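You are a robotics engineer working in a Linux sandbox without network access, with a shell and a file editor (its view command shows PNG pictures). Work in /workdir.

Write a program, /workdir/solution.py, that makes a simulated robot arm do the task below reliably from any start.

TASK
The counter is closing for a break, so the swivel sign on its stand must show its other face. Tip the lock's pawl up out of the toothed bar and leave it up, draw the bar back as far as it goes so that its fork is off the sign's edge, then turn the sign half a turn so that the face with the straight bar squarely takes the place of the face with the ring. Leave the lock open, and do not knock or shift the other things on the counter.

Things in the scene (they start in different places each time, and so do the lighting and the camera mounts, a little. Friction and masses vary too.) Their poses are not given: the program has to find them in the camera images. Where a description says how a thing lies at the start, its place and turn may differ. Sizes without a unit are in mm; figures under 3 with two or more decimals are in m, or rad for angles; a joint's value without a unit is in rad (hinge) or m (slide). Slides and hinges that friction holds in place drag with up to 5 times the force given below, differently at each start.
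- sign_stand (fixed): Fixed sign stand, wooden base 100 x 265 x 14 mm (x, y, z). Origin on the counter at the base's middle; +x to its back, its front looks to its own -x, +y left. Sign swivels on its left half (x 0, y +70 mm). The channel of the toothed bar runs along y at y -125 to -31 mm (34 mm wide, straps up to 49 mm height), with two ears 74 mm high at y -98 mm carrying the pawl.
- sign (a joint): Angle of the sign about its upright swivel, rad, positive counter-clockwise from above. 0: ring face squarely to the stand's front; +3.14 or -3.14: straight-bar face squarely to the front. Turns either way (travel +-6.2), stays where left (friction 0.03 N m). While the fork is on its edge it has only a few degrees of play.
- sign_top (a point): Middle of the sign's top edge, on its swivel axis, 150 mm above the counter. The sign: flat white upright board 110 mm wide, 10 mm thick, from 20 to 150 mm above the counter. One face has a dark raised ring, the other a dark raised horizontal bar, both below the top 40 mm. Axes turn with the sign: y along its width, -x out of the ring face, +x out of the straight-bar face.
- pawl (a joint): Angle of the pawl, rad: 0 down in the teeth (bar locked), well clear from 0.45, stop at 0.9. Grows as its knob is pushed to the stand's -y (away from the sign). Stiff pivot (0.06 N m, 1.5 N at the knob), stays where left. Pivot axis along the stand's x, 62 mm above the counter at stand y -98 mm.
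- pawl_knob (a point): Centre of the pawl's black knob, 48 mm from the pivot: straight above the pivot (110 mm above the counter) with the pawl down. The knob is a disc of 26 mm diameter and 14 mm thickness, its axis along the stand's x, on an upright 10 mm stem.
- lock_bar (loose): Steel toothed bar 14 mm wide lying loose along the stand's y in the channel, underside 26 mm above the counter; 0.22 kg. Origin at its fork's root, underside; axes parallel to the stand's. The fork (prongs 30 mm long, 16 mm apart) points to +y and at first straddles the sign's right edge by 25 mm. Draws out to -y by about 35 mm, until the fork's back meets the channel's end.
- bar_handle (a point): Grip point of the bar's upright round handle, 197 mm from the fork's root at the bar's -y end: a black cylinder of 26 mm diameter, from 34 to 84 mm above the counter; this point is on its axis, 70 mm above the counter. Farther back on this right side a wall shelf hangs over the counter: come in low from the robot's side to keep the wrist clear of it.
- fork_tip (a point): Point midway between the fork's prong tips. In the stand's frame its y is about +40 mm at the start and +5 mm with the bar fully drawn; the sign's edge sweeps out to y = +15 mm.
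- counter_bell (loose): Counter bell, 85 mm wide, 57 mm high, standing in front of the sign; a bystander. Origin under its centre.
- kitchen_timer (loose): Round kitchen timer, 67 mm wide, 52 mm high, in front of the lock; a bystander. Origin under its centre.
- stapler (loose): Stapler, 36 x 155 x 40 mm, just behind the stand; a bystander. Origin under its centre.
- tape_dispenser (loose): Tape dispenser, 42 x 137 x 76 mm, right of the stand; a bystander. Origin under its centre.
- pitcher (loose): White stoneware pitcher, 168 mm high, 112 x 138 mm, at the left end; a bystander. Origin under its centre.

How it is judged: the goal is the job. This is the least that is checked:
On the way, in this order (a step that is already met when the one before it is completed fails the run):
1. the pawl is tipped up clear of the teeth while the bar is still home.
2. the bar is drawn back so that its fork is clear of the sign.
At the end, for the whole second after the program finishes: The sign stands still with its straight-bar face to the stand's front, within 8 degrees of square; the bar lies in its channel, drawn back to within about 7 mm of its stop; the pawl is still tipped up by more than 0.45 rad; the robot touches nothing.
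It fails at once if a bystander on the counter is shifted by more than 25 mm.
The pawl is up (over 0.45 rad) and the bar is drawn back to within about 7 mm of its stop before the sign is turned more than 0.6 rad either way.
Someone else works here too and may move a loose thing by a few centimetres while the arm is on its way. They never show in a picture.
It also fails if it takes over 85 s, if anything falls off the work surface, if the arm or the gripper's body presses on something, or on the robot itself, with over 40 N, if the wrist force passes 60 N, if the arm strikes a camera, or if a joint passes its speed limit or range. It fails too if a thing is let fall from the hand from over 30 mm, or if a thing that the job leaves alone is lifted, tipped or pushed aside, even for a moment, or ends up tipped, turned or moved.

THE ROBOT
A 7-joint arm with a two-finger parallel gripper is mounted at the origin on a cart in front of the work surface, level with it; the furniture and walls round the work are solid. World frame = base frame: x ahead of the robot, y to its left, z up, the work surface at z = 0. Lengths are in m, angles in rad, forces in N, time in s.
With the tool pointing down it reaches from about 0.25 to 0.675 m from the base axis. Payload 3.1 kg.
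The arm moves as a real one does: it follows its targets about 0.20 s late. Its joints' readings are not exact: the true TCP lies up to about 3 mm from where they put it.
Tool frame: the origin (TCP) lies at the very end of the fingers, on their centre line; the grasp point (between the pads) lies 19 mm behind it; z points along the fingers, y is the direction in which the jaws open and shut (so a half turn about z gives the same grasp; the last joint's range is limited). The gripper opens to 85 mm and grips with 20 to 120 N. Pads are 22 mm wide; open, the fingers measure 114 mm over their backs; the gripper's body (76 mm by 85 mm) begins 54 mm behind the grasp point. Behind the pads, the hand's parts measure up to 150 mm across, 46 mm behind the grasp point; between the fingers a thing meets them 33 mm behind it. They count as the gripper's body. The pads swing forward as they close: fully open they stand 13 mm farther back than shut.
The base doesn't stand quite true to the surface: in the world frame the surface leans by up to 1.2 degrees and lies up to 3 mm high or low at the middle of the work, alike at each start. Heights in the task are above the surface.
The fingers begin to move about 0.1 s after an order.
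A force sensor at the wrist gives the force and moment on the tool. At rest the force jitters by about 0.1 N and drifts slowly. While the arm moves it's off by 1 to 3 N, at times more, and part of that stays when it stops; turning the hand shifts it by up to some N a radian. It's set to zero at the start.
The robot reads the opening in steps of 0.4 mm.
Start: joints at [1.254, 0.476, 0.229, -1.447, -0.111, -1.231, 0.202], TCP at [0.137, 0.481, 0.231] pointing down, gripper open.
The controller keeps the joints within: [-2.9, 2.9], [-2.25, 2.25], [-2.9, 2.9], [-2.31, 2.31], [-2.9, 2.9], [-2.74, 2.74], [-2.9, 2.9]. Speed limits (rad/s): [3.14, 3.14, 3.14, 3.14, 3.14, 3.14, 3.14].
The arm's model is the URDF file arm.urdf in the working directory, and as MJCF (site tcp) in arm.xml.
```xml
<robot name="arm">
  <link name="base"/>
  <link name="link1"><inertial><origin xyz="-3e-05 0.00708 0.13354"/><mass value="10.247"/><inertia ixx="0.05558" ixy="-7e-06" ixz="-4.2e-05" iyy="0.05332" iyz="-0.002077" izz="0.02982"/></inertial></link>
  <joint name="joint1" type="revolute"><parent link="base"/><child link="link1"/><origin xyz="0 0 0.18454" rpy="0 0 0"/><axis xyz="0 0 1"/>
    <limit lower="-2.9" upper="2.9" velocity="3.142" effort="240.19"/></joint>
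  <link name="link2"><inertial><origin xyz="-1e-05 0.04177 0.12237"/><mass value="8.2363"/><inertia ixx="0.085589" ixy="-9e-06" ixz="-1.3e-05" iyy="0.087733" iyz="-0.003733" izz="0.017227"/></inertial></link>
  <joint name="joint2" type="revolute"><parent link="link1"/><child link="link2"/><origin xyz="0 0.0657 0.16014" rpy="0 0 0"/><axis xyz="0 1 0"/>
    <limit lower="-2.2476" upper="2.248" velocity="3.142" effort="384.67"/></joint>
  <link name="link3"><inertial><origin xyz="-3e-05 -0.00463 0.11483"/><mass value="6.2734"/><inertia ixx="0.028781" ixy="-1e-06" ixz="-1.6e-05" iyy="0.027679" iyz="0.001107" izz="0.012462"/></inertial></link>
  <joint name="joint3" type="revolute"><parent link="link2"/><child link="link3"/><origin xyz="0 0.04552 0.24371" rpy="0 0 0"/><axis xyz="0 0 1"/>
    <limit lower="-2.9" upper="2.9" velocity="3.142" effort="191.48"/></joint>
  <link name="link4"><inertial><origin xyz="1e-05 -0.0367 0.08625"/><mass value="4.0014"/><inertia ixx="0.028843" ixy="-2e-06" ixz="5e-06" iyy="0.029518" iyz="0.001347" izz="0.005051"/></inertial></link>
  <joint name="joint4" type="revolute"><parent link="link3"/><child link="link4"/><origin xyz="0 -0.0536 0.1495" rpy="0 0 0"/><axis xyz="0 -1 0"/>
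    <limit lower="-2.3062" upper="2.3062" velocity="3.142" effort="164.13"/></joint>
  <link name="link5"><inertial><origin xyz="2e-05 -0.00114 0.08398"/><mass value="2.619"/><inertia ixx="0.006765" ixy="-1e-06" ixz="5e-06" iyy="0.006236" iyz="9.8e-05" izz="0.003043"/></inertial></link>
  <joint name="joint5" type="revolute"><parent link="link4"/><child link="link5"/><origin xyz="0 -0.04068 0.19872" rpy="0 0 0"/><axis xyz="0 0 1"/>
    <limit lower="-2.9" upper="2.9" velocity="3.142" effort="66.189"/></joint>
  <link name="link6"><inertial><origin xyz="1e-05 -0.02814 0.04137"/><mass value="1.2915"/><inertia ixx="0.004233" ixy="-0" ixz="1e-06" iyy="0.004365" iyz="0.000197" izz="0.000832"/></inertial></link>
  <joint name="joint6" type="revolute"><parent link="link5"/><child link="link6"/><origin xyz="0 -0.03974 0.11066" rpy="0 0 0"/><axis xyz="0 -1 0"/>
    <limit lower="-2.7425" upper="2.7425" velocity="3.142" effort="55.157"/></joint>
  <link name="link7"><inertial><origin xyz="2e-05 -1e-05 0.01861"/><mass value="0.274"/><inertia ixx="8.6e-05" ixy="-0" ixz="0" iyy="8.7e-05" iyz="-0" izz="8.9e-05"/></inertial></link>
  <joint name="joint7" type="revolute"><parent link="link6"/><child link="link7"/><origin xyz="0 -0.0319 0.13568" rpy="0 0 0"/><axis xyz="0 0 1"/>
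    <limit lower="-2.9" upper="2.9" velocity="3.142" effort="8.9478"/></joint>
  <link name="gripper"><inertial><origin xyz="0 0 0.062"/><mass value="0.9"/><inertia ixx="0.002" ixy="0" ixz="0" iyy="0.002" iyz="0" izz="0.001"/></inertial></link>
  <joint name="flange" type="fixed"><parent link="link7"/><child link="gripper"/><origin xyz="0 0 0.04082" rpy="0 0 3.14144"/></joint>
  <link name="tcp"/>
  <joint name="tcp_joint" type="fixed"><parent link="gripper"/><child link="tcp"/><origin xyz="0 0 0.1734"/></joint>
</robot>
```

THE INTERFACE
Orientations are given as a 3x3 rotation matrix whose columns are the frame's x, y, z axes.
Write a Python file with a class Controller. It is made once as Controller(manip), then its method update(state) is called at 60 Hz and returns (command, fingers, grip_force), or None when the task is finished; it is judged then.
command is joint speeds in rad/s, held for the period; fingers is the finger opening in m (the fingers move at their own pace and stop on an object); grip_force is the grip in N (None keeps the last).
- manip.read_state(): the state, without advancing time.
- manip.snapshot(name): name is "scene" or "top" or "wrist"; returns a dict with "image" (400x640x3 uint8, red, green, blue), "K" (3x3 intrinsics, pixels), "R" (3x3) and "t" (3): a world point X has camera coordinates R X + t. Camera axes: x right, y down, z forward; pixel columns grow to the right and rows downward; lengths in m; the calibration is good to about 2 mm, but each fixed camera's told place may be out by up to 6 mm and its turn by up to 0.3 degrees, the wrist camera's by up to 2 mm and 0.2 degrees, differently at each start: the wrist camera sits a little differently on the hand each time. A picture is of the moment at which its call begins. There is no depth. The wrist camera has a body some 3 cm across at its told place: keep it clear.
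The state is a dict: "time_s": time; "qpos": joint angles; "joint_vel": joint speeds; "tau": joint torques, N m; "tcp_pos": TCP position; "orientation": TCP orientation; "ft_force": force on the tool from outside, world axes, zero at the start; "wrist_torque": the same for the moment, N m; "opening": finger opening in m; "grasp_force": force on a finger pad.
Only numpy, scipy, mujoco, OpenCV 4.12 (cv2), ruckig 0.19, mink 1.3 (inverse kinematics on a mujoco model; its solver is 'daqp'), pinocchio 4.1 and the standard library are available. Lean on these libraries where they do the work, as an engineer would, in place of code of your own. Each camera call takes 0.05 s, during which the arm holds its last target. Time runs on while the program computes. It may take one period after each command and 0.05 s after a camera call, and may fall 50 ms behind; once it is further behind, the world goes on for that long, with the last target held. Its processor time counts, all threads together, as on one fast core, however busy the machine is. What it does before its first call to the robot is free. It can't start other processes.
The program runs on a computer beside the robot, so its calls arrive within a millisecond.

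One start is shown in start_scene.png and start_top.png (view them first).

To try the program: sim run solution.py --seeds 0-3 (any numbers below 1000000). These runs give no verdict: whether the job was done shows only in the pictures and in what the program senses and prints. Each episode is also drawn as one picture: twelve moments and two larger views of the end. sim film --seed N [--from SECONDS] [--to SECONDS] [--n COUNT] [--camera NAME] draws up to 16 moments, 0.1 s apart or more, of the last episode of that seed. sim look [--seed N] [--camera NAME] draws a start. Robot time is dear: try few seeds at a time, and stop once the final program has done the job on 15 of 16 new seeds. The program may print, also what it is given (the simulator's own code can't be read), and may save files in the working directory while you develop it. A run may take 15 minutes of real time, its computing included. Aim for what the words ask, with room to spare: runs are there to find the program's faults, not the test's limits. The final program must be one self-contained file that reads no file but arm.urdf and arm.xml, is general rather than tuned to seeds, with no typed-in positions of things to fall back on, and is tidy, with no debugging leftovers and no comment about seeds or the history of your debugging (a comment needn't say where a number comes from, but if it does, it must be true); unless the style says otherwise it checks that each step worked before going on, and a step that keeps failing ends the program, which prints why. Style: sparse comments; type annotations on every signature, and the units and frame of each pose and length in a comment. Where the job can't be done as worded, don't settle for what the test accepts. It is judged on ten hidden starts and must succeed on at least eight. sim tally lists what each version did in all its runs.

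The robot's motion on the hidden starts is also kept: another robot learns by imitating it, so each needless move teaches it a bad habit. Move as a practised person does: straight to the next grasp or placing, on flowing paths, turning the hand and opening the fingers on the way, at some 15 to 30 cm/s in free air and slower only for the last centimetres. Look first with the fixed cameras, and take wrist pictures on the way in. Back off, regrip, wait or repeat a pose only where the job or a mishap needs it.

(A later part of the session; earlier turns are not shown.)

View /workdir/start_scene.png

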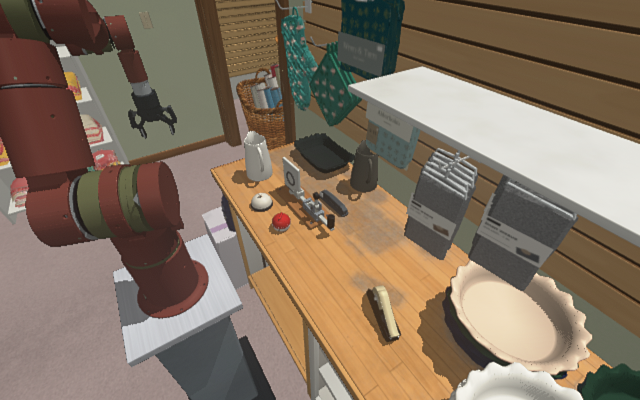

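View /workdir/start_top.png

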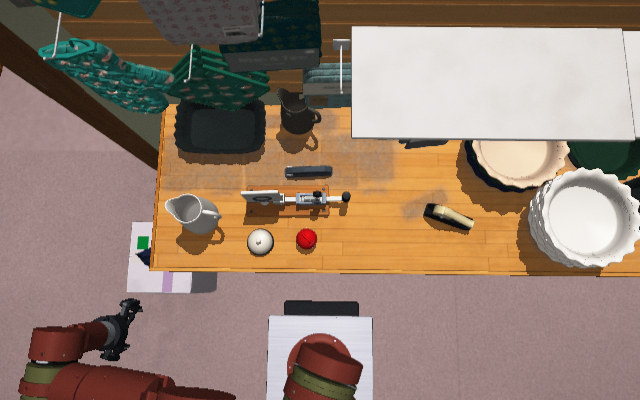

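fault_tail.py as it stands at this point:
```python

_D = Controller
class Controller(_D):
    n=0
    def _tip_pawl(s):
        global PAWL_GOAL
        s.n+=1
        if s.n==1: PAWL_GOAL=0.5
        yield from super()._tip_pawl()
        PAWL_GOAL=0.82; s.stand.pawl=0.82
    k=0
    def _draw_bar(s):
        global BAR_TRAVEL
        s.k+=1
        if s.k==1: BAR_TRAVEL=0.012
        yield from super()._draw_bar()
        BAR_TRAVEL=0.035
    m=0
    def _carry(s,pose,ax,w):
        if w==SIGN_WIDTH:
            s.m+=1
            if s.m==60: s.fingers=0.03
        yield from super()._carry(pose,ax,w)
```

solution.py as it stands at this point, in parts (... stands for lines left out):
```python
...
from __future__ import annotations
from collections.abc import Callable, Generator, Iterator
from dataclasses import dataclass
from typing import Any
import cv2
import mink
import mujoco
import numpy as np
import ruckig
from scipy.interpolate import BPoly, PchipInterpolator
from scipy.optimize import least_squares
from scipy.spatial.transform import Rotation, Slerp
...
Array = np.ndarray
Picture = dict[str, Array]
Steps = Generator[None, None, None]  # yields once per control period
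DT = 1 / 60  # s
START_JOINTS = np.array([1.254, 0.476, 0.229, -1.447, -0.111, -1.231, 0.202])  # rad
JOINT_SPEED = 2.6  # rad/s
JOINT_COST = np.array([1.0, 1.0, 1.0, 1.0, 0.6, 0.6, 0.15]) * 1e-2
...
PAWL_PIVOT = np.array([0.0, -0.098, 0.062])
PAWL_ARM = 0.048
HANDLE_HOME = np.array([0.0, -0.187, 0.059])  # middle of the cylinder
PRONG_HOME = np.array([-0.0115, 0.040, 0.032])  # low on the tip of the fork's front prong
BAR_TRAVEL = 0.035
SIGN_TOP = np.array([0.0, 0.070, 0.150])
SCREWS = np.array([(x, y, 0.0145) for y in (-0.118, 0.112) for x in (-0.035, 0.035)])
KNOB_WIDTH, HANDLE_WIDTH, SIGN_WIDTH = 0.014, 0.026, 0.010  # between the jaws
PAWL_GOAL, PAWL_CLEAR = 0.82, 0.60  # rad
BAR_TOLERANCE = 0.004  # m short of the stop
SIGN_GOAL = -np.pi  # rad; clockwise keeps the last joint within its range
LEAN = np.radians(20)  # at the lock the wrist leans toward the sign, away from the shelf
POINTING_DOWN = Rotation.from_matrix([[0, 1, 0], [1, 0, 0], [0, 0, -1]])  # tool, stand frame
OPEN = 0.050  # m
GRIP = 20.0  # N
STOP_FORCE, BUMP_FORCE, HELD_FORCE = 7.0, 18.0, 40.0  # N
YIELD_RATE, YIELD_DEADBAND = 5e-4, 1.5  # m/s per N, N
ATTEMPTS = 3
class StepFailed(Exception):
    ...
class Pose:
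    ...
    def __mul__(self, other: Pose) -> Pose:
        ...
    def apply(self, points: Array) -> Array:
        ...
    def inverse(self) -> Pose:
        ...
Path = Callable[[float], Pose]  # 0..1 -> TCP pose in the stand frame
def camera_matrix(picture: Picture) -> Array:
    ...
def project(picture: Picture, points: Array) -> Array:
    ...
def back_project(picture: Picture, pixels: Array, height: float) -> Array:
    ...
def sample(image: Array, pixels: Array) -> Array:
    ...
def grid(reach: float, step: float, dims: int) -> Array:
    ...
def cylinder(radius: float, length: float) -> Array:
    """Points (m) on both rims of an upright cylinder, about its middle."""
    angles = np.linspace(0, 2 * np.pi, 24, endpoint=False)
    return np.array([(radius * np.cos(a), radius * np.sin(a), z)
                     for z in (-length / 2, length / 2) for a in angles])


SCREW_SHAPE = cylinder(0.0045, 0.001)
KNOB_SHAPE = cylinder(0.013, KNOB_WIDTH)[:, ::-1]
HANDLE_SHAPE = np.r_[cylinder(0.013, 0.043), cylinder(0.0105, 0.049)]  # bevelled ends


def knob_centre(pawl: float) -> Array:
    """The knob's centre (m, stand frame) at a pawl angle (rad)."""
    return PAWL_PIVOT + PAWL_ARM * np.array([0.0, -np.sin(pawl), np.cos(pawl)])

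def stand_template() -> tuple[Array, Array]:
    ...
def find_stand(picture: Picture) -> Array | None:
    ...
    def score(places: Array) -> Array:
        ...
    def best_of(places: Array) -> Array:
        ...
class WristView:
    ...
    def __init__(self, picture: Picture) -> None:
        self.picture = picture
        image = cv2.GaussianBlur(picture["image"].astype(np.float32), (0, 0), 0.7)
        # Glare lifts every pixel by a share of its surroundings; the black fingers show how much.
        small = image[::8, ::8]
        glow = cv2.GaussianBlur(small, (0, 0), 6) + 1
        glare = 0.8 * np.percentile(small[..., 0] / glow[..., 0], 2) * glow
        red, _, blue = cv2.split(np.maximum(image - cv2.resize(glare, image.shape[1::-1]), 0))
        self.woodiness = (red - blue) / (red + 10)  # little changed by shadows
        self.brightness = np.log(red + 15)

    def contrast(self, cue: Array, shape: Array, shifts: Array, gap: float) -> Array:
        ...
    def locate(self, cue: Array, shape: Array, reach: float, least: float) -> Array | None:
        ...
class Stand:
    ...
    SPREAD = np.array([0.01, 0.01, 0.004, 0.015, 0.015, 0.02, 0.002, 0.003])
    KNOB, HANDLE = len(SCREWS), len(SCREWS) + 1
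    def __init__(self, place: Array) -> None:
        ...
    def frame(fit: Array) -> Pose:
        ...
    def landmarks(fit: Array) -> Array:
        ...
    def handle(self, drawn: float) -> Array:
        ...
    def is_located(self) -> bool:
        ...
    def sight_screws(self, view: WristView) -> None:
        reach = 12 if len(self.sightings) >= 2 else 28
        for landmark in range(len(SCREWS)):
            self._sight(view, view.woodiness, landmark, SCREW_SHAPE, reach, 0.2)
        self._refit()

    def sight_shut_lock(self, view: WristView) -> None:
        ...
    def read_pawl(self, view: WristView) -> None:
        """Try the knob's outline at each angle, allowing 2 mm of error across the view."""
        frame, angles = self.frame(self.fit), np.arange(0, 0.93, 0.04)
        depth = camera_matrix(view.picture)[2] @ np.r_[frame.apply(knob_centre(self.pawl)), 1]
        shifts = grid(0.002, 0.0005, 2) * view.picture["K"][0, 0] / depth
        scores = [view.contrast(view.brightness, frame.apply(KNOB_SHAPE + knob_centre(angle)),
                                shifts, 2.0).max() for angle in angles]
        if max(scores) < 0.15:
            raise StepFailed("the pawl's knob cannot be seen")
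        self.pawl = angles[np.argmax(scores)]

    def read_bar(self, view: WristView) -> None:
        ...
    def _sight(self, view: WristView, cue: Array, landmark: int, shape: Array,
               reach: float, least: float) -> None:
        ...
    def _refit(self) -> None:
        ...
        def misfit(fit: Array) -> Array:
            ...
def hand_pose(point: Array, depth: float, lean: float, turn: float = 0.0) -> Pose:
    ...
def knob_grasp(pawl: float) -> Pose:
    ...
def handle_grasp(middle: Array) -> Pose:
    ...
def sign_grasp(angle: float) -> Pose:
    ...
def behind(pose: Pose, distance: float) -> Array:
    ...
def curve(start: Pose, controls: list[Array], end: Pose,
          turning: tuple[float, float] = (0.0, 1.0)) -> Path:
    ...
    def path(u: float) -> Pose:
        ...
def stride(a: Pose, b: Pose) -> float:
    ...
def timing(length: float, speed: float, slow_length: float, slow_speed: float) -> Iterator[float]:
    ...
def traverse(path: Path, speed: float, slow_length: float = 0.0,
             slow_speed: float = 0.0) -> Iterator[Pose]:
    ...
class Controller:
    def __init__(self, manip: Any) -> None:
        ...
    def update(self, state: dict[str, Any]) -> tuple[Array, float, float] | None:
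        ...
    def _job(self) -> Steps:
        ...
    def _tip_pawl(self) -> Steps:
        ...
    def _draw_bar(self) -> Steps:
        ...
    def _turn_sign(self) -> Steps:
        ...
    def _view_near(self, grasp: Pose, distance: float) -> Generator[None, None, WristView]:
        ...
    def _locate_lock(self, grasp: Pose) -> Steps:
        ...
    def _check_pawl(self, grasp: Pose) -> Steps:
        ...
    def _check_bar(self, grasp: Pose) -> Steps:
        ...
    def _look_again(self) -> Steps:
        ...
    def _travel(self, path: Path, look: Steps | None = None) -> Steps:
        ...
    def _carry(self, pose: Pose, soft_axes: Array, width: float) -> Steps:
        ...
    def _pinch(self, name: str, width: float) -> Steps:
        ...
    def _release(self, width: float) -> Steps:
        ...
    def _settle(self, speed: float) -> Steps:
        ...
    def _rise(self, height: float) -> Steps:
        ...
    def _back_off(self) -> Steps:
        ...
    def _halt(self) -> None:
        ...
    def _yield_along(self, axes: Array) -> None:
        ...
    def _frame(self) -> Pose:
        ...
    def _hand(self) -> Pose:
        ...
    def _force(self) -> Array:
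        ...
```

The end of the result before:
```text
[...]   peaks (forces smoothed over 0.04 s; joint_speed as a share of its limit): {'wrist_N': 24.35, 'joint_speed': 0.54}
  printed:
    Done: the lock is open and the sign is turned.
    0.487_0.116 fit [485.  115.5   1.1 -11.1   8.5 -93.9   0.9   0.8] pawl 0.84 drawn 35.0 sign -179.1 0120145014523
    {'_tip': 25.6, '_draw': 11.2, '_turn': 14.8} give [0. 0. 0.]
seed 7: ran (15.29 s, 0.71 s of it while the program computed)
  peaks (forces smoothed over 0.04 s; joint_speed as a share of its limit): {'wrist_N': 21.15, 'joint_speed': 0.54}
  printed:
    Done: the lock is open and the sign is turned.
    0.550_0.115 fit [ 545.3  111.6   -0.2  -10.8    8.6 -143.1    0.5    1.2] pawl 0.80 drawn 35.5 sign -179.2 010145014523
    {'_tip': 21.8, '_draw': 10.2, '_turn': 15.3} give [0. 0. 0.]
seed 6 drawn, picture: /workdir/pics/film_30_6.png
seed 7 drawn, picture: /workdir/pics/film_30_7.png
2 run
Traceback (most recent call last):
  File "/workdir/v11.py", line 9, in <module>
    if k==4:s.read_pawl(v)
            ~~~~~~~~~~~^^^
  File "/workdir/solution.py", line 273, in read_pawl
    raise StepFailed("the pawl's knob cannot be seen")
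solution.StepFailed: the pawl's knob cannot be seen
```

```bash
cd /workdir; cat > v12.py <<'E'
from solution import *
import pickle,sys
np.set_printoptions(precision=2,suppress=True,linewidth=200)
rows=[]
for tag,ks in(('0.510_0.222',(2,4,5)),('0.487_0.116',(2,4,5)),('0.462_0.227',(2,4,5))):
    d=pickle.load(open(f'data/run_{tag}.pkl','rb'));s=Stand(np.zeros(3));s.fit=d['log'][-1]['fit'];fr=s.frame(s.fit);ims=[]
    for k in ks:
        p=d['pics'][k][1];v=WristView(p)
        im=p['image'][...,::-1].copy()
        if k==4:
            depth = camera_matrix(p)[2] @ np.r_[fr.apply(knob_centre(.8)), 1];sh=grid(0.002, 0.0005, 2)*414/depth
            print(tag,np.array([v.contrast(v.brightness,fr.apply(KNOB_SHAPE+knob_centre(a)),sh,2.).max() for a in np.arange(.4,.93,.04)]))
            cv2.polylines(im,[cv2.convexHull(project(p,fr.apply(KNOB_SHAPE+knob_centre(.8))).astype(np.int32))],True,(0,255,0))
        c=(v.brightness-2.7)*85 if k==4 else v.woodiness*200+80
        ims+= [im[:,220:520],cv2.cvtColor(np.clip(c,0,255).astype(np.uint8),cv2.COLOR_GRAY2BGR)[:,220:520]]
    rows.append(np.hstack(ims))
cv2.imwrite('pics/fit.png',np.vstack(rows))
E
python v12.py
```

View /workdir/pics/fit.png

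```text
0.510_0.222 [0.08 0.08 0.08 0.07 0.12 0.12 0.13 0.24 0.4  0.45 0.56 0.65 0.65 0.58]
0.487_0.116 [0.09 0.1  0.09 0.11 0.18 0.36 0.44 0.48 0.61 0.8  0.99 1.   0.86 0.64]
0.462_0.227 [0.34 0.33 0.35 0.36 0.42 0.51 0.55 0.61 0.7  0.84 0.97 1.11 1.23 1.4 ]
```

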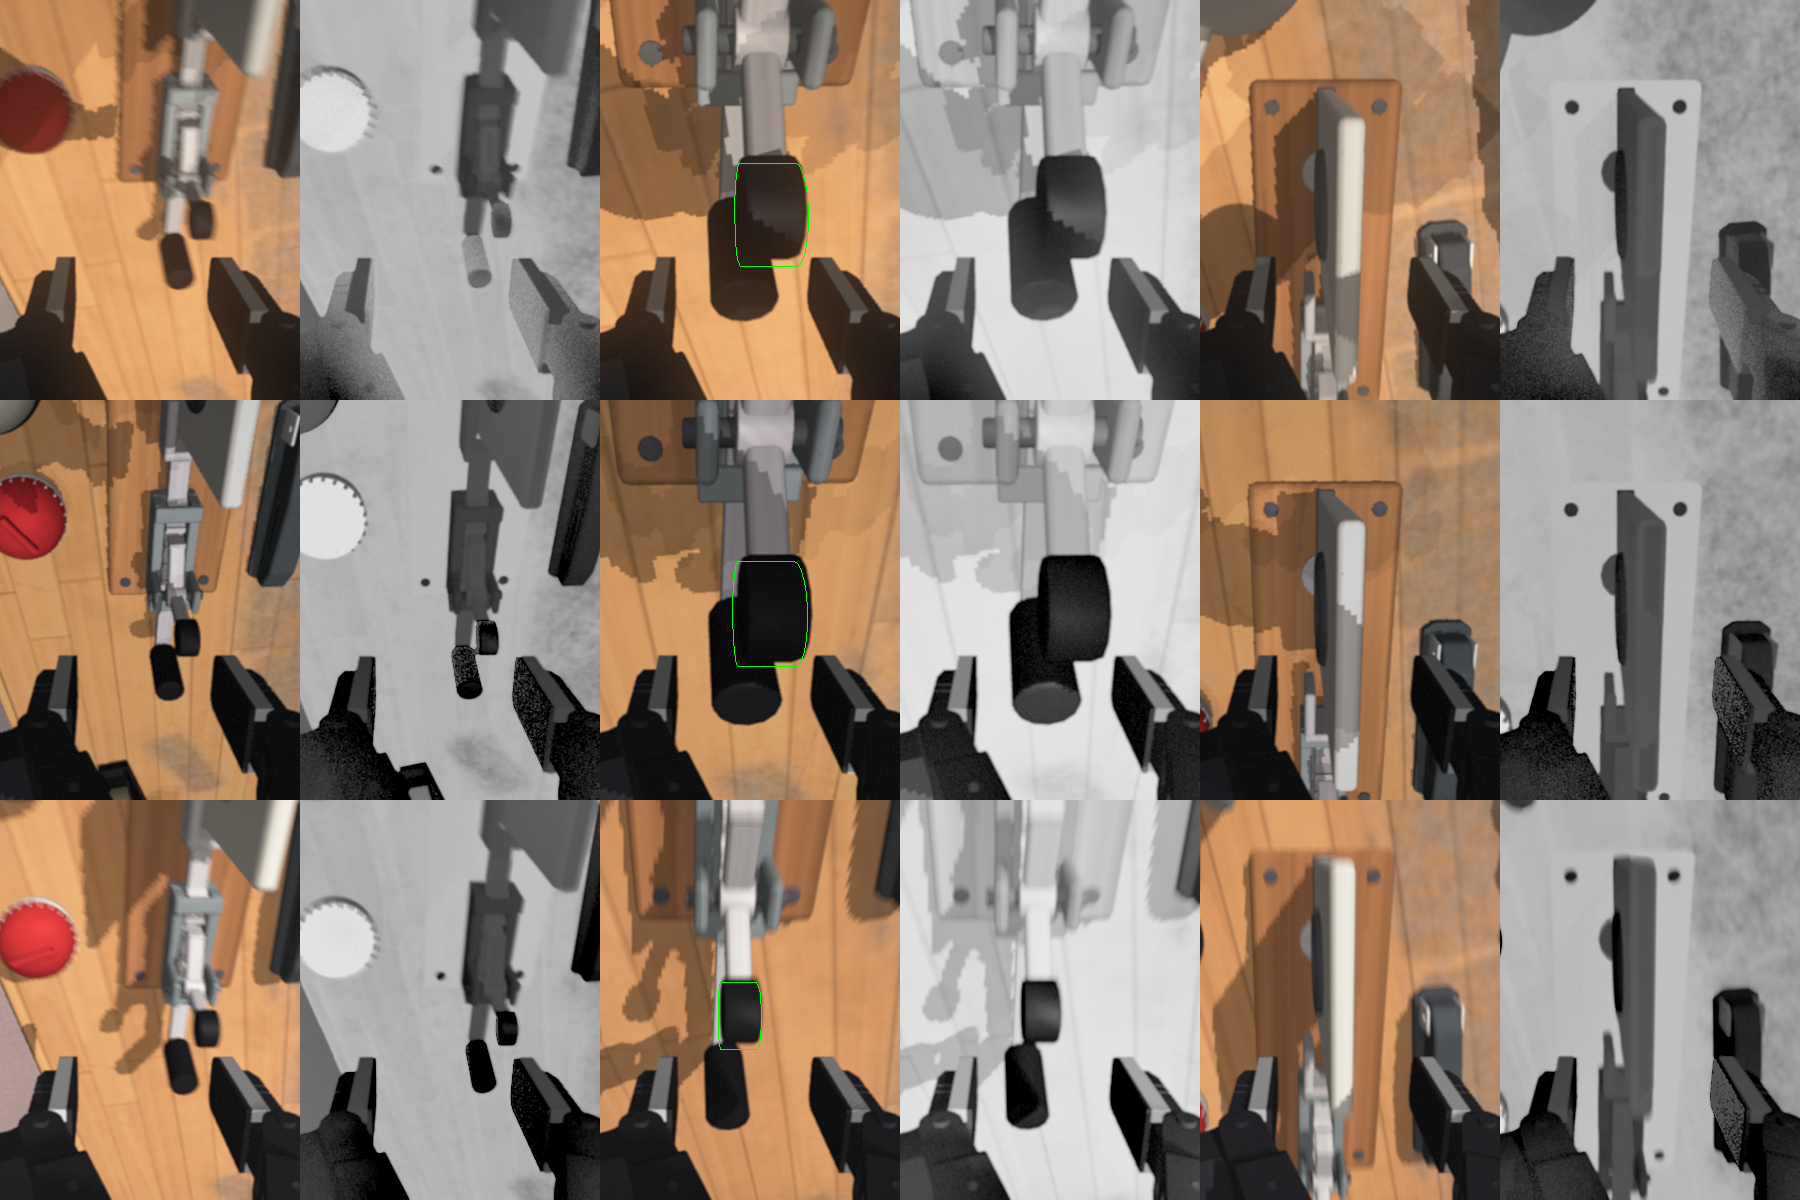

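```bash
cd /workdir; cat > v13.py <<'E'
import solution
from solution import *
import pickle,glob
np.set_printoptions(precision=2,suppress=True,linewidth=200)
class Plain(WristView):
    def __init__(s,p):
        s.picture=p;red,_,blue=cv2.split(cv2.GaussianBlur(p["image"].astype(np.float32),(0,0),.7))
        s.woodiness=np.maximum(red-blue,0)/(red+10);s.brightness=np.log(red+15)
class Clip(WristView):
    def __init__(s,p):
        super().__init__(p);s.woodiness=np.maximum(s.woodiness,0)
D=[pickle.load(open(f,'rb')) for f in sorted(glob.glob('data/run*'))]
for V in(Plain,Clip):
  T=[];F=[];E=[];rng=np.random.default_rng(0)
  for d in D:
    fit=d['log'][-1]['fit'];fr=Stand.frame(fit);vs=[V(p) for n,p in d['pics'][1:4]+d['pics'][5:6]]
    for v in vs:
        for i in range(4):
            sh=fr.apply(SCREW_SHAPE+SCREWS[i]);uv=project(v.picture,sh.mean(0))
            if not(8<uv[0]<632 and 8<uv[1]<392):continue
            g=grid(34,1,2);c=v.contrast(v.woodiness,sh,g,2);near=np.abs(g).max(1)<=7;far=np.abs(g).max(1)>11
            T.append(c[near].max());F.append(c[far].max())
    e=[]
    for k in range(16):
        s=Stand(fit[[0,1,5]]+rng.uniform(-1,1,3)*[.013,.013,.03])
        for j,v in enumerate(vs[:3]):
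            s.sight_screws(v)
            if j:s.sight_shut_lock(v)
        e.append(np.linalg.norm(s.frame(s.fit).apply(knob_centre(0))-fr.apply(knob_centre(0)))*1e3 if s.is_located() else 99)
    E.append(max(e))
  print(V.__name__,np.sort(T)[:30],'\n false',np.sort(F)[-10:],'\n worst knob error',np.array(E))
E
python v13.py
```

```text
Plain [0.04 0.07 0.08 0.1  0.11 0.11 0.12 0.13 0.17 0.17 0.17 0.19 0.19 0.21 0.22 0.22 0.22 0.22 0.24 0.25 0.26 0.26 0.28 0.29 0.3  0.31 0.31 0.32 0.33 0.34] 
 false [0.16 0.17 0.17 0.17 0.17 0.18 0.18 0.18 0.19 0.19] 
 worst knob error [0.99 5.55 1.01 3.69 1.06 1.   2.66 1.31 1.26 1.61 1.07]
Clip [0.06 0.08 0.1  0.1  0.1  0.11 0.12 0.15 0.18 0.2  0.21 0.22 0.22 0.22 0.23 0.23 0.24 0.24 0.27 0.31 0.34 0.34 0.35 0.36 0.36 0.38 0.4  0.4  0.4  0.42] 
 false [0.17 0.18 0.18 0.18 0.2  0.2  0.2  0.2  0.21 0.21] 
 worst knob error [1.11 4.54 0.51 1.54 1.02 1.05 2.6  1.7  1.83 2.12 1.28]
```

```bash
cd /workdir; python - <<'E'
s=open('solution.py').read()
def rep(a,b):
    global s
    assert s.count(a)==1,a
    s=s.replace(a,b)
rep("self.woodiness = (red - blue) / (red + 10)","self.woodiness = np.maximum(red - blue, 0) / (red + 10)")
rep("SCREW_SHAPE, reach, 0.2)","SCREW_SHAPE, reach, 0.23)")
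rep("KNOB_SHAPE = cylinder(0.013, KNOB_WIDTH)[:, ::-1]","KNOB_SHAPE = np.r_[cylinder(0.0127, 0.011), cylinder(0.0112, KNOB_WIDTH)][:, ::-1]")
rep("allowing 2 mm","allowing 3 mm")
rep("grid(0.002, 0.0005, 2) * view","grid(0.003, 0.0005, 2) * view")
rep("  # bevelled ends","")
rep("SCREW_SHAPE = cyl","# m, about each part's middle; the knob and the handle have bevelled rims.\nSCREW_SHAPE = cyl")
open('solution.py','w').write(s)
E
python v12.py; sed -i 's/PAWL_GOAL=0.5/PAWL_GOAL=0.55/; s/^_D = Controller/_D = Controller; ATTEMPTS=4/; s/BAR_TRAVEL=0.012/BAR_TRAVEL=0.016/' fault_tail.py; cat solution.py dbg_tail.py > dbg.py; cat dbg.py fault_tail.py > fault.py; sim run fault.py --seeds 4; sed -n '/^class Controller/,$p' solution.py
```

```text
0.510_0.222 [0.09 0.09 0.08 0.1  0.14 0.15 0.33 0.45 0.62 0.79 0.73 0.57 0.38 0.31]
0.487_0.116 [0.11 0.1  0.11 0.13 0.36 0.44 0.57 0.85 1.06 1.05 0.82 0.52 0.32 0.14]
0.462_0.227 [0.34 0.39 0.44 0.52 0.63 0.73 0.85 0.98 1.13 1.25 1.43 1.59 1.6  1.68]
seed 4: ran (30.06 s, 0.09 s of it while the program computed)
  peaks (forces smoothed over 0.04 s; joint_speed as a share of its limit): {'wrist_N': 20.91, 'joint_speed': 0.54}
  printed:
    Attempt 1 failed: the pawl is only at 0.48 rad.
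    Attempt 2 failed: the bar is only 23 mm out.
    Attempt 3 failed: the held part slipped.
    Done: the lock is open and the sign is turned.
    0.510_0.175 fit [ 514.   172.    -2.1  -14.4    7.  -191.7    0.2    0.2] pawl 0.72 drawn 34.5 sign -179.2 00145014501230123
    {'_tip': 21.7, '_draw': 10.7, '_turn': 16.3} give [0. 0. 0.]
seed 4 drawn, picture: /workdir/pics/film_31_4.png
1 run
class Controller:
    def __init__(self, manip: Any) -> None:
        self.manip = manip
        model = mujoco.MjModel.from_xml_path("arm.xml")
        self.joints = mink.Configuration(model, START_JOINTS)  # the drives' targets
        self.reach_task = mink.FrameTask("tcp", "site", position_cost=1.0, orientation_cost=0.5)
        self.calm_task = mink.DampingTask(model, JOINT_COST)
        self.limits = [mink.ConfigurationLimit(model), mink.VelocityLimit(
            model, {model.joint(i).name: JOINT_SPEED for i in range(model.njnt)})]
        self.state: dict[str, Any] = {}
        self.stand = Stand(np.zeros(3))
        self.followed_fit = self.stand.fit  # trails the stand's fit, so that paths bend smoothly
        self.target: Pose | None = None  # TCP, stand frame
        self.give = np.zeros(3)  # m, stand frame: how far the hand has yielded to forces
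        self.rest_force = np.zeros(3)  # N, world frame
        self.fingers = OPEN  # m
        self.steps = self._job()

    def update(self, state: dict[str, Any]) -> tuple[Array, float, float] | None:
        self.state = state
        try:
            next(self.steps)
        except StopIteration:
            return None
        self.followed_fit = self.followed_fit + (self.stand.fit - self.followed_fit) * DT / 0.2
        goal = self._frame() * Pose(self.target.pos + self.give, self.target.rot)
        self.reach_task.set_target(mink.SE3.from_rotation_and_translation(
            mink.SO3(goal.rot.as_quat(scalar_first=True)), goal.pos))
        speeds = mink.solve_ik(self.joints, [self.reach_task, self.calm_task], DT, "daqp",
                               limits=self.limits)
        self.joints.integrate_inplace(speeds, DT)
        return speeds, self.fingers, GRIP

    def _job(self) -> Steps:
        for _ in range(ATTEMPTS):
            place = find_stand(self.manip.snapshot("top"))
            if place is not None:
                break
        else:
            print("Giving up: the top camera does not show the sign's stand.")
            return
        self.stand = Stand(place)
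        self.followed_fit = self.stand.fit
        start = self.joints.get_transform_frame_to_world("tcp", "site")
        self.target = self._frame().inverse() * Pose(
            start.translation(), Rotation.from_matrix(start.rotation().as_matrix()))

        for attempt in range(ATTEMPTS):
            try:
                if attempt and self.stand.sign == 0:
                    yield from self._look_again()
                if self.stand.pawl < PAWL_CLEAR:
                    yield from self._tip_pawl()
                if self.stand.drawn < BAR_TRAVEL - BAR_TOLERANCE:
                    yield from self._draw_bar()
                yield from self._turn_sign()
                print("Done: the lock is open and the sign is turned.")
                return
            except StepFailed as failure:
                print(f"Attempt {attempt + 1} failed: {failure}.")
                yield from self._back_off()
        print(f"Giving up after {ATTEMPTS} attempts.")

    def _tip_pawl(self) -> Steps:
        start = self.stand.pawl
        grasp = knob_grasp(start)
        above = behind(grasp, 0.14)
        first_visit = not self.stand.is_located()
        controls = [above, above] if first_visit else [behind(grasp, 0.04)]
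        yield from self._travel(curve(self.target, controls, grasp, (0.0, 0.55)),
                                self._locate_lock(grasp) if first_visit else None)
        yield from self._pinch("the pawl's knob", KNOB_WIDTH)
        for pose in traverse(lambda u: knob_grasp(start + u * (PAWL_GOAL - start)), 0.06):
            radial = (pose.pos - grasp.pos + knob_centre(start) - PAWL_PIVOT) / PAWL_ARM
            yield from self._carry(pose, np.array([[1.0, 0, 0], radial]), KNOB_WIDTH)
        yield from self._settle(0.025)
        self.stand.pawl = PAWL_GOAL
        yield from self._release(KNOB_WIDTH)

    def _draw_bar(self) -> Steps:
        grasp = handle_grasp(self.stand.handle(self.stand.drawn))
        yield from self._travel(curve(self.target, [behind(grasp, 0.035)], grasp),
                                self._check_pawl(grasp))
        yield from self._pinch("the bar's handle", HANDLE_WIDTH)
        past_stop = handle_grasp(self.stand.handle(BAR_TRAVEL + 0.009))
        for pose in traverse(curve(grasp, [], past_stop), 0.08, 0.011, 0.02):
            if self._force()[1] > STOP_FORCE:
                break
            yield from self._carry(pose, np.array([[1.0, 0, 0], [0, 0, 1.0]]), HANDLE_WIDTH)
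        self._halt()
        self.stand.drawn += grasp.pos[1] - self.target.pos[1]
        if self.stand.drawn < BAR_TRAVEL - BAR_TOLERANCE:
            raise StepFailed(f"the bar stuck after {1000 * self.stand.drawn:.0f} mm")
        yield from self._release(HANDLE_WIDTH)

    def _turn_sign(self) -> Steps:
        start = self.stand.sign
        grasp = sign_grasp(start)
        if self.target.pos[1] < PAWL_PIVOT[1]:
            # The way out from the lock stays low until the wrist is past the shelf's end.
            controls = [knob_centre(PAWL_GOAL) + [0, -0.018, 0.035], behind(grasp, 0.11)]
            yield from self._travel(curve(self.target, controls, grasp, (0.25, 0.8)),
                                    self._check_bar(grasp))
        else:
            yield from self._travel(curve(self.target, [behind(grasp, 0.06)], grasp))
        yield from self._pinch("the sign", SIGN_WIDTH)
        try:
            for pose in traverse(lambda u: sign_grasp(start + u * (SIGN_GOAL - start)), 0.17):
                yield from self._carry(pose, np.eye(3)[:2], SIGN_WIDTH)
            yield from self._settle(0.015)
        finally:
            turn = (self._hand().rot * sign_grasp(SIGN_GOAL / 2).rot.inv()).as_rotvec()[2]
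            self.stand.sign = SIGN_GOAL / 2 + turn
        if abs(self.stand.sign - SIGN_GOAL) > np.radians(3):
            raise StepFailed(f"the sign stopped at {np.degrees(self.stand.sign):.0f} degrees")
        yield from self._release(SIGN_WIDTH)
        yield from self._rise(0.055)

    # Looks. They run beside a move and yield between the parts of their work.

    def _view_near(self, grasp: Pose, distance: float) -> Generator[None, None, WristView]:
        """A wrist picture, taken once the TCP is within distance (m) of grasp (stand frame)."""
        for _ in range(round(6.0 / DT)):
            if np.linalg.norm(self._hand().pos - grasp.pos) < distance:
                return WristView(self.manip.snapshot("wrist"))
            yield
        raise StepFailed("the hand did not get where it was sent")

    def _locate_lock(self, grasp: Pose) -> Steps:
        for distance in (0.23, 0.14, 0.07):  # m
            view = yield from self._view_near(grasp, distance)
            self.stand.sight_screws(view)
            yield
            if distance < 0.2:  # from farther off a finger hides the lock
                self.stand.sight_shut_lock(view)
        if not self.stand.is_located():
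            raise StepFailed("the wrist camera does not show the lock where it should be")

    def _check_pawl(self, grasp: Pose) -> Steps:
        self.stand.read_pawl((yield from self._view_near(grasp, 0.010)))
        if self.stand.pawl < PAWL_CLEAR:
            raise StepFailed(f"the pawl is only at {self.stand.pawl:.2f} rad")

    def _check_bar(self, grasp: Pose) -> Steps:
        view = yield from self._view_near(grasp, 0.020)
        self.stand.sight_screws(view)
        yield
        self.stand.read_bar(view)
        if self.stand.drawn < BAR_TRAVEL - BAR_TOLERANCE:
            raise StepFailed(f"the bar is only {1000 * self.stand.drawn:.0f} mm out")

    def _look_again(self) -> Steps:
        viewpoint = hand_pose(np.array([0.0, -0.030, 0.190]), 0.0, 0.0)
        yield from self._travel(curve(self.target, [], viewpoint, (0.3, 1.0)))
        yield from self._settle(0.005)
        view = WristView(self.manip.snapshot("wrist"))
        self.stand.sight_screws(view)
        if not self.stand.is_located():
            self.stand.sight_shut_lock(view)
        if not self.stand.is_located():
            raise StepFailed("the wrist camera does not show the lock")
        self.stand.read_pawl(view)
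        self.stand.read_bar(view)

    # Moves.

    def _travel(self, path: Path, look: Steps | None = None) -> Steps:
        for pose in traverse(path, 0.27, 0.012, 0.07):
            self.target = pose
            if look is not None:
                next(look, None)
            if np.linalg.norm(self._force()) > BUMP_FORCE:
                raise StepFailed("the hand bumped into something")
            yield
        if look is not None:
            yield from look

    def _carry(self, pose: Pose, soft_axes: Array, width: float) -> Steps:
        """One period toward pose with a part held, yielding along soft_axes (stand frame)."""
        self.target = pose
        self._yield_along(soft_axes)
        if np.linalg.norm(self._force()) > HELD_FORCE:
            raise StepFailed("the held part resists too much")
        if abs(self.state["opening"] - width) > 0.004:
            raise StepFailed("the held part slipped")
        yield

    def _pinch(self, name: str, width: float) -> Steps:
        self.fingers, held = 0.0, 0
        for _ in range(round(2.0 / DT)):
            if self.state["opening"] > width + 0.010:
                self.rest_force = self.state["ft_force"]
            self._yield_along(np.eye(3)[:1])
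            gripping = abs(self.state["opening"] - width) < 0.003 and self.state["grasp_force"] > 5
            held = held + 1 if gripping else 0
            if held >= 4:
                return
            yield
        raise StepFailed(f"the fingers closed to {1000 * self.state['opening']:.0f} mm on {name}")

    def _release(self, width: float) -> Steps:
        self.fingers = OPEN
        self.target, self.give = Pose(self.target.pos + self.give, self.target.rot), np.zeros(3)
        for _ in range(round(1.0 / DT)):
            if self.state["opening"] > width + 0.003:
                return
            yield
        raise StepFailed("the fingers did not open")

    def _settle(self, speed: float) -> Steps:
        """Wait until the lagging arm moves slower than speed (m/s of stride)."""
        for _ in range(round(0.6 / DT)):
            before = self._hand()
            yield
            if stride(before, self._hand()) < speed * DT:
                return

    def _rise(self, height: float) -> Steps:
        end = Pose(behind(self.target, height), self.target.rot)
        for pose in traverse(curve(self.target, [], end), 0.2):
            self.target = pose
            yield
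        yield from self._settle(0.02)

    def _back_off(self) -> Steps:
        self._halt()
        self.fingers = OPEN
        for _ in range(round(0.4 / DT)):
            yield
        clear_height = 0.165 if self.target.pos[1] > -0.05 else 0.115  # m, stand frame
        yield from self._rise(max(clear_height - self.target.pos[2], 0.01))
        self.rest_force = self.state["ft_force"]

    def _halt(self) -> None:
        self.target = self._hand()

    def _yield_along(self, axes: Array) -> None:
        force = axes @ self._force()
        excess = force - np.clip(force, -YIELD_DEADBAND, YIELD_DEADBAND)
        self.give = self.give + YIELD_RATE * DT * excess @ axes

    def _frame(self) -> Pose:
        """The stand frame in the world frame."""
        return Stand.frame(self.followed_fit)

    def _hand(self) -> Pose:
        """The measured TCP pose (stand frame), less what the hand has yielded."""
        hand = self._frame().inverse() * Pose(
            self.state["tcp_pos"], Rotation.from_matrix(self.state["orientation"]))
        return Pose(hand.pos - self.give, hand.rot)

    def _force(self) -> Array:
        """The outside force on the hand (N, stand frame)."""
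        return self._frame().rot.inv().apply(self.state["ft_force"] - self.rest_force)
```

```bash
cd /workdir; python - <<'E'
s=open('solution.py').read()
a='''        if self.stand.drawn < BAR_TRAVEL - BAR_TOLERANCE:
            raise StepFailed(f"the bar stuck'''
assert s.count(a)==1
s=s.replace(a,a.replace("- BAR_TOLERANCE:","- 2 * BAR_TOLERANCE:  # _check_bar judges finer"))
open('solution.py','w').write(s)
E
python - <<'E'
from solution import *
import pickle
d=pickle.load(open('data/run_0.487_0.116.pkl','rb'));fr=Stand.frame(d['log'][-1]['fit']).inverse()
W=np.array([fr.apply(l['st']['tcp_pos']-0.35*l['st']['orientation'][:,2]) for l in d['log']])
for p in[(.552,.082,-.117),(.577,.101,-.15),(.524,.092,.091),(.584,.153,.082),(.506,.046,-.016),(.57,.07,.05)]:
    X=Stand.frame(np.r_[p[:2],0,0,0,p[2]]).apply(W)
    print(p,'wrist centre to shelf, mm',round(1e3*np.linalg.norm(X-np.clip(X,[.561,-2,.48],[1,-.066,.503]),axis=1).min()))
E
awk 'length>100' solution.py; python -m pyflakes solution.py 2>/dev/null; sim run solution.py --seeds 200-207
```

```text
(0.552, 0.082, -0.117) wrist centre to shelf, mm 99
(0.577, 0.101, -0.15) wrist centre to shelf, mm 109
(0.524, 0.092, 0.091) wrist centre to shelf, mm 107
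(0.584, 0.153, 0.082) wrist centre to shelf, mm 143
(0.506, 0.046, -0.016) wrist centre to shelf, mm 94
(0.57, 0.07, 0.05) wrist centre to shelf, mm 90
seed 200: ran (15.05 s, 0.78 s of it while the program computed)
  peaks (forces smoothed over 0.04 s; joint_speed as a share of its limit): {'wrist_N': 24.54, 'joint_speed': 0.54}
  printed:
    Done: the lock is open and the sign is turned.
seed 201: ran (14.52 s, 0.15 s of it while the program computed)
  peaks (forces smoothed over 0.04 s; joint_speed as a share of its limit): {'wrist_N': 20.2, 'joint_speed': 0.54}
  printed:
    Done: the lock is open and the sign is turned.
seed 202: ran (14.52 s, 0.42 s of it while the program computed)
  peaks (forces smoothed over 0.04 s; joint_speed as a share of its limit): {'wrist_N': 22.93, 'joint_speed': 0.54}
  printed:
    Done: the lock is open and the sign is turned.
seed 203: ran (14.35 s, 0.15 s of it while the program computed)
  peaks (forces smoothed over 0.04 s; joint_speed as a share of its limit): {'wrist_N': 21.59, 'joint_speed': 0.54}
  printed:
    Done: the lock is open and the sign is turned.
seed 204: ran (13.92 s)
  peaks (forces smoothed over 0.04 s; joint_speed as a share of its limit): {'wrist_N': 22.94, 'joint_speed': 0.54}
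  printed:
    Done: the lock is open and the sign is turned.
seed 205: ran (14.49 s, 0.28 s of it while the program computed)
  peaks (forces smoothed over 0.04 s; joint_speed as a share of its limit): {'wrist_N': 21.79, 'joint_speed': 0.54}
  printed:
    Done: the lock is open and the sign is turned.
seed 206: ran (14.56 s, 0.44 s of it while the program computed)
  peaks (forces smoothed over 0.04 s; joint_speed as a share of its limit): {'wrist_N': 23.07, 'joint_speed': 0.54}
  printed:
    Done: the lock is open and the sign is turned.
seed 207: ran (14.4 s)
  peaks (forces smoothed over 0.04 s; joint_speed as a share of its limit): {'wrist_N': 15.76, 'joint_speed': 0.54}
  printed:
    Done: the lock is open and the sign is turned.
seed 200 drawn, picture: /workdir/pics/film_39_200.png
seed 201 drawn, picture: /workdir/pics/film_39_201.png
seed 202 drawn, picture: /workdir/pics/film_39_202.png
seed 203 drawn, picture: /workdir/pics/film_39_203.png
seed 204 drawn, picture: /workdir/pics/film_39_204.png
seed 205 drawn, picture: /workdir/pics/film_39_205.png
seed 206 drawn, picture: /workdir/pics/film_39_206.png
seed 207 drawn, picture: /workdir/pics/film_39_207.png
8 run
```

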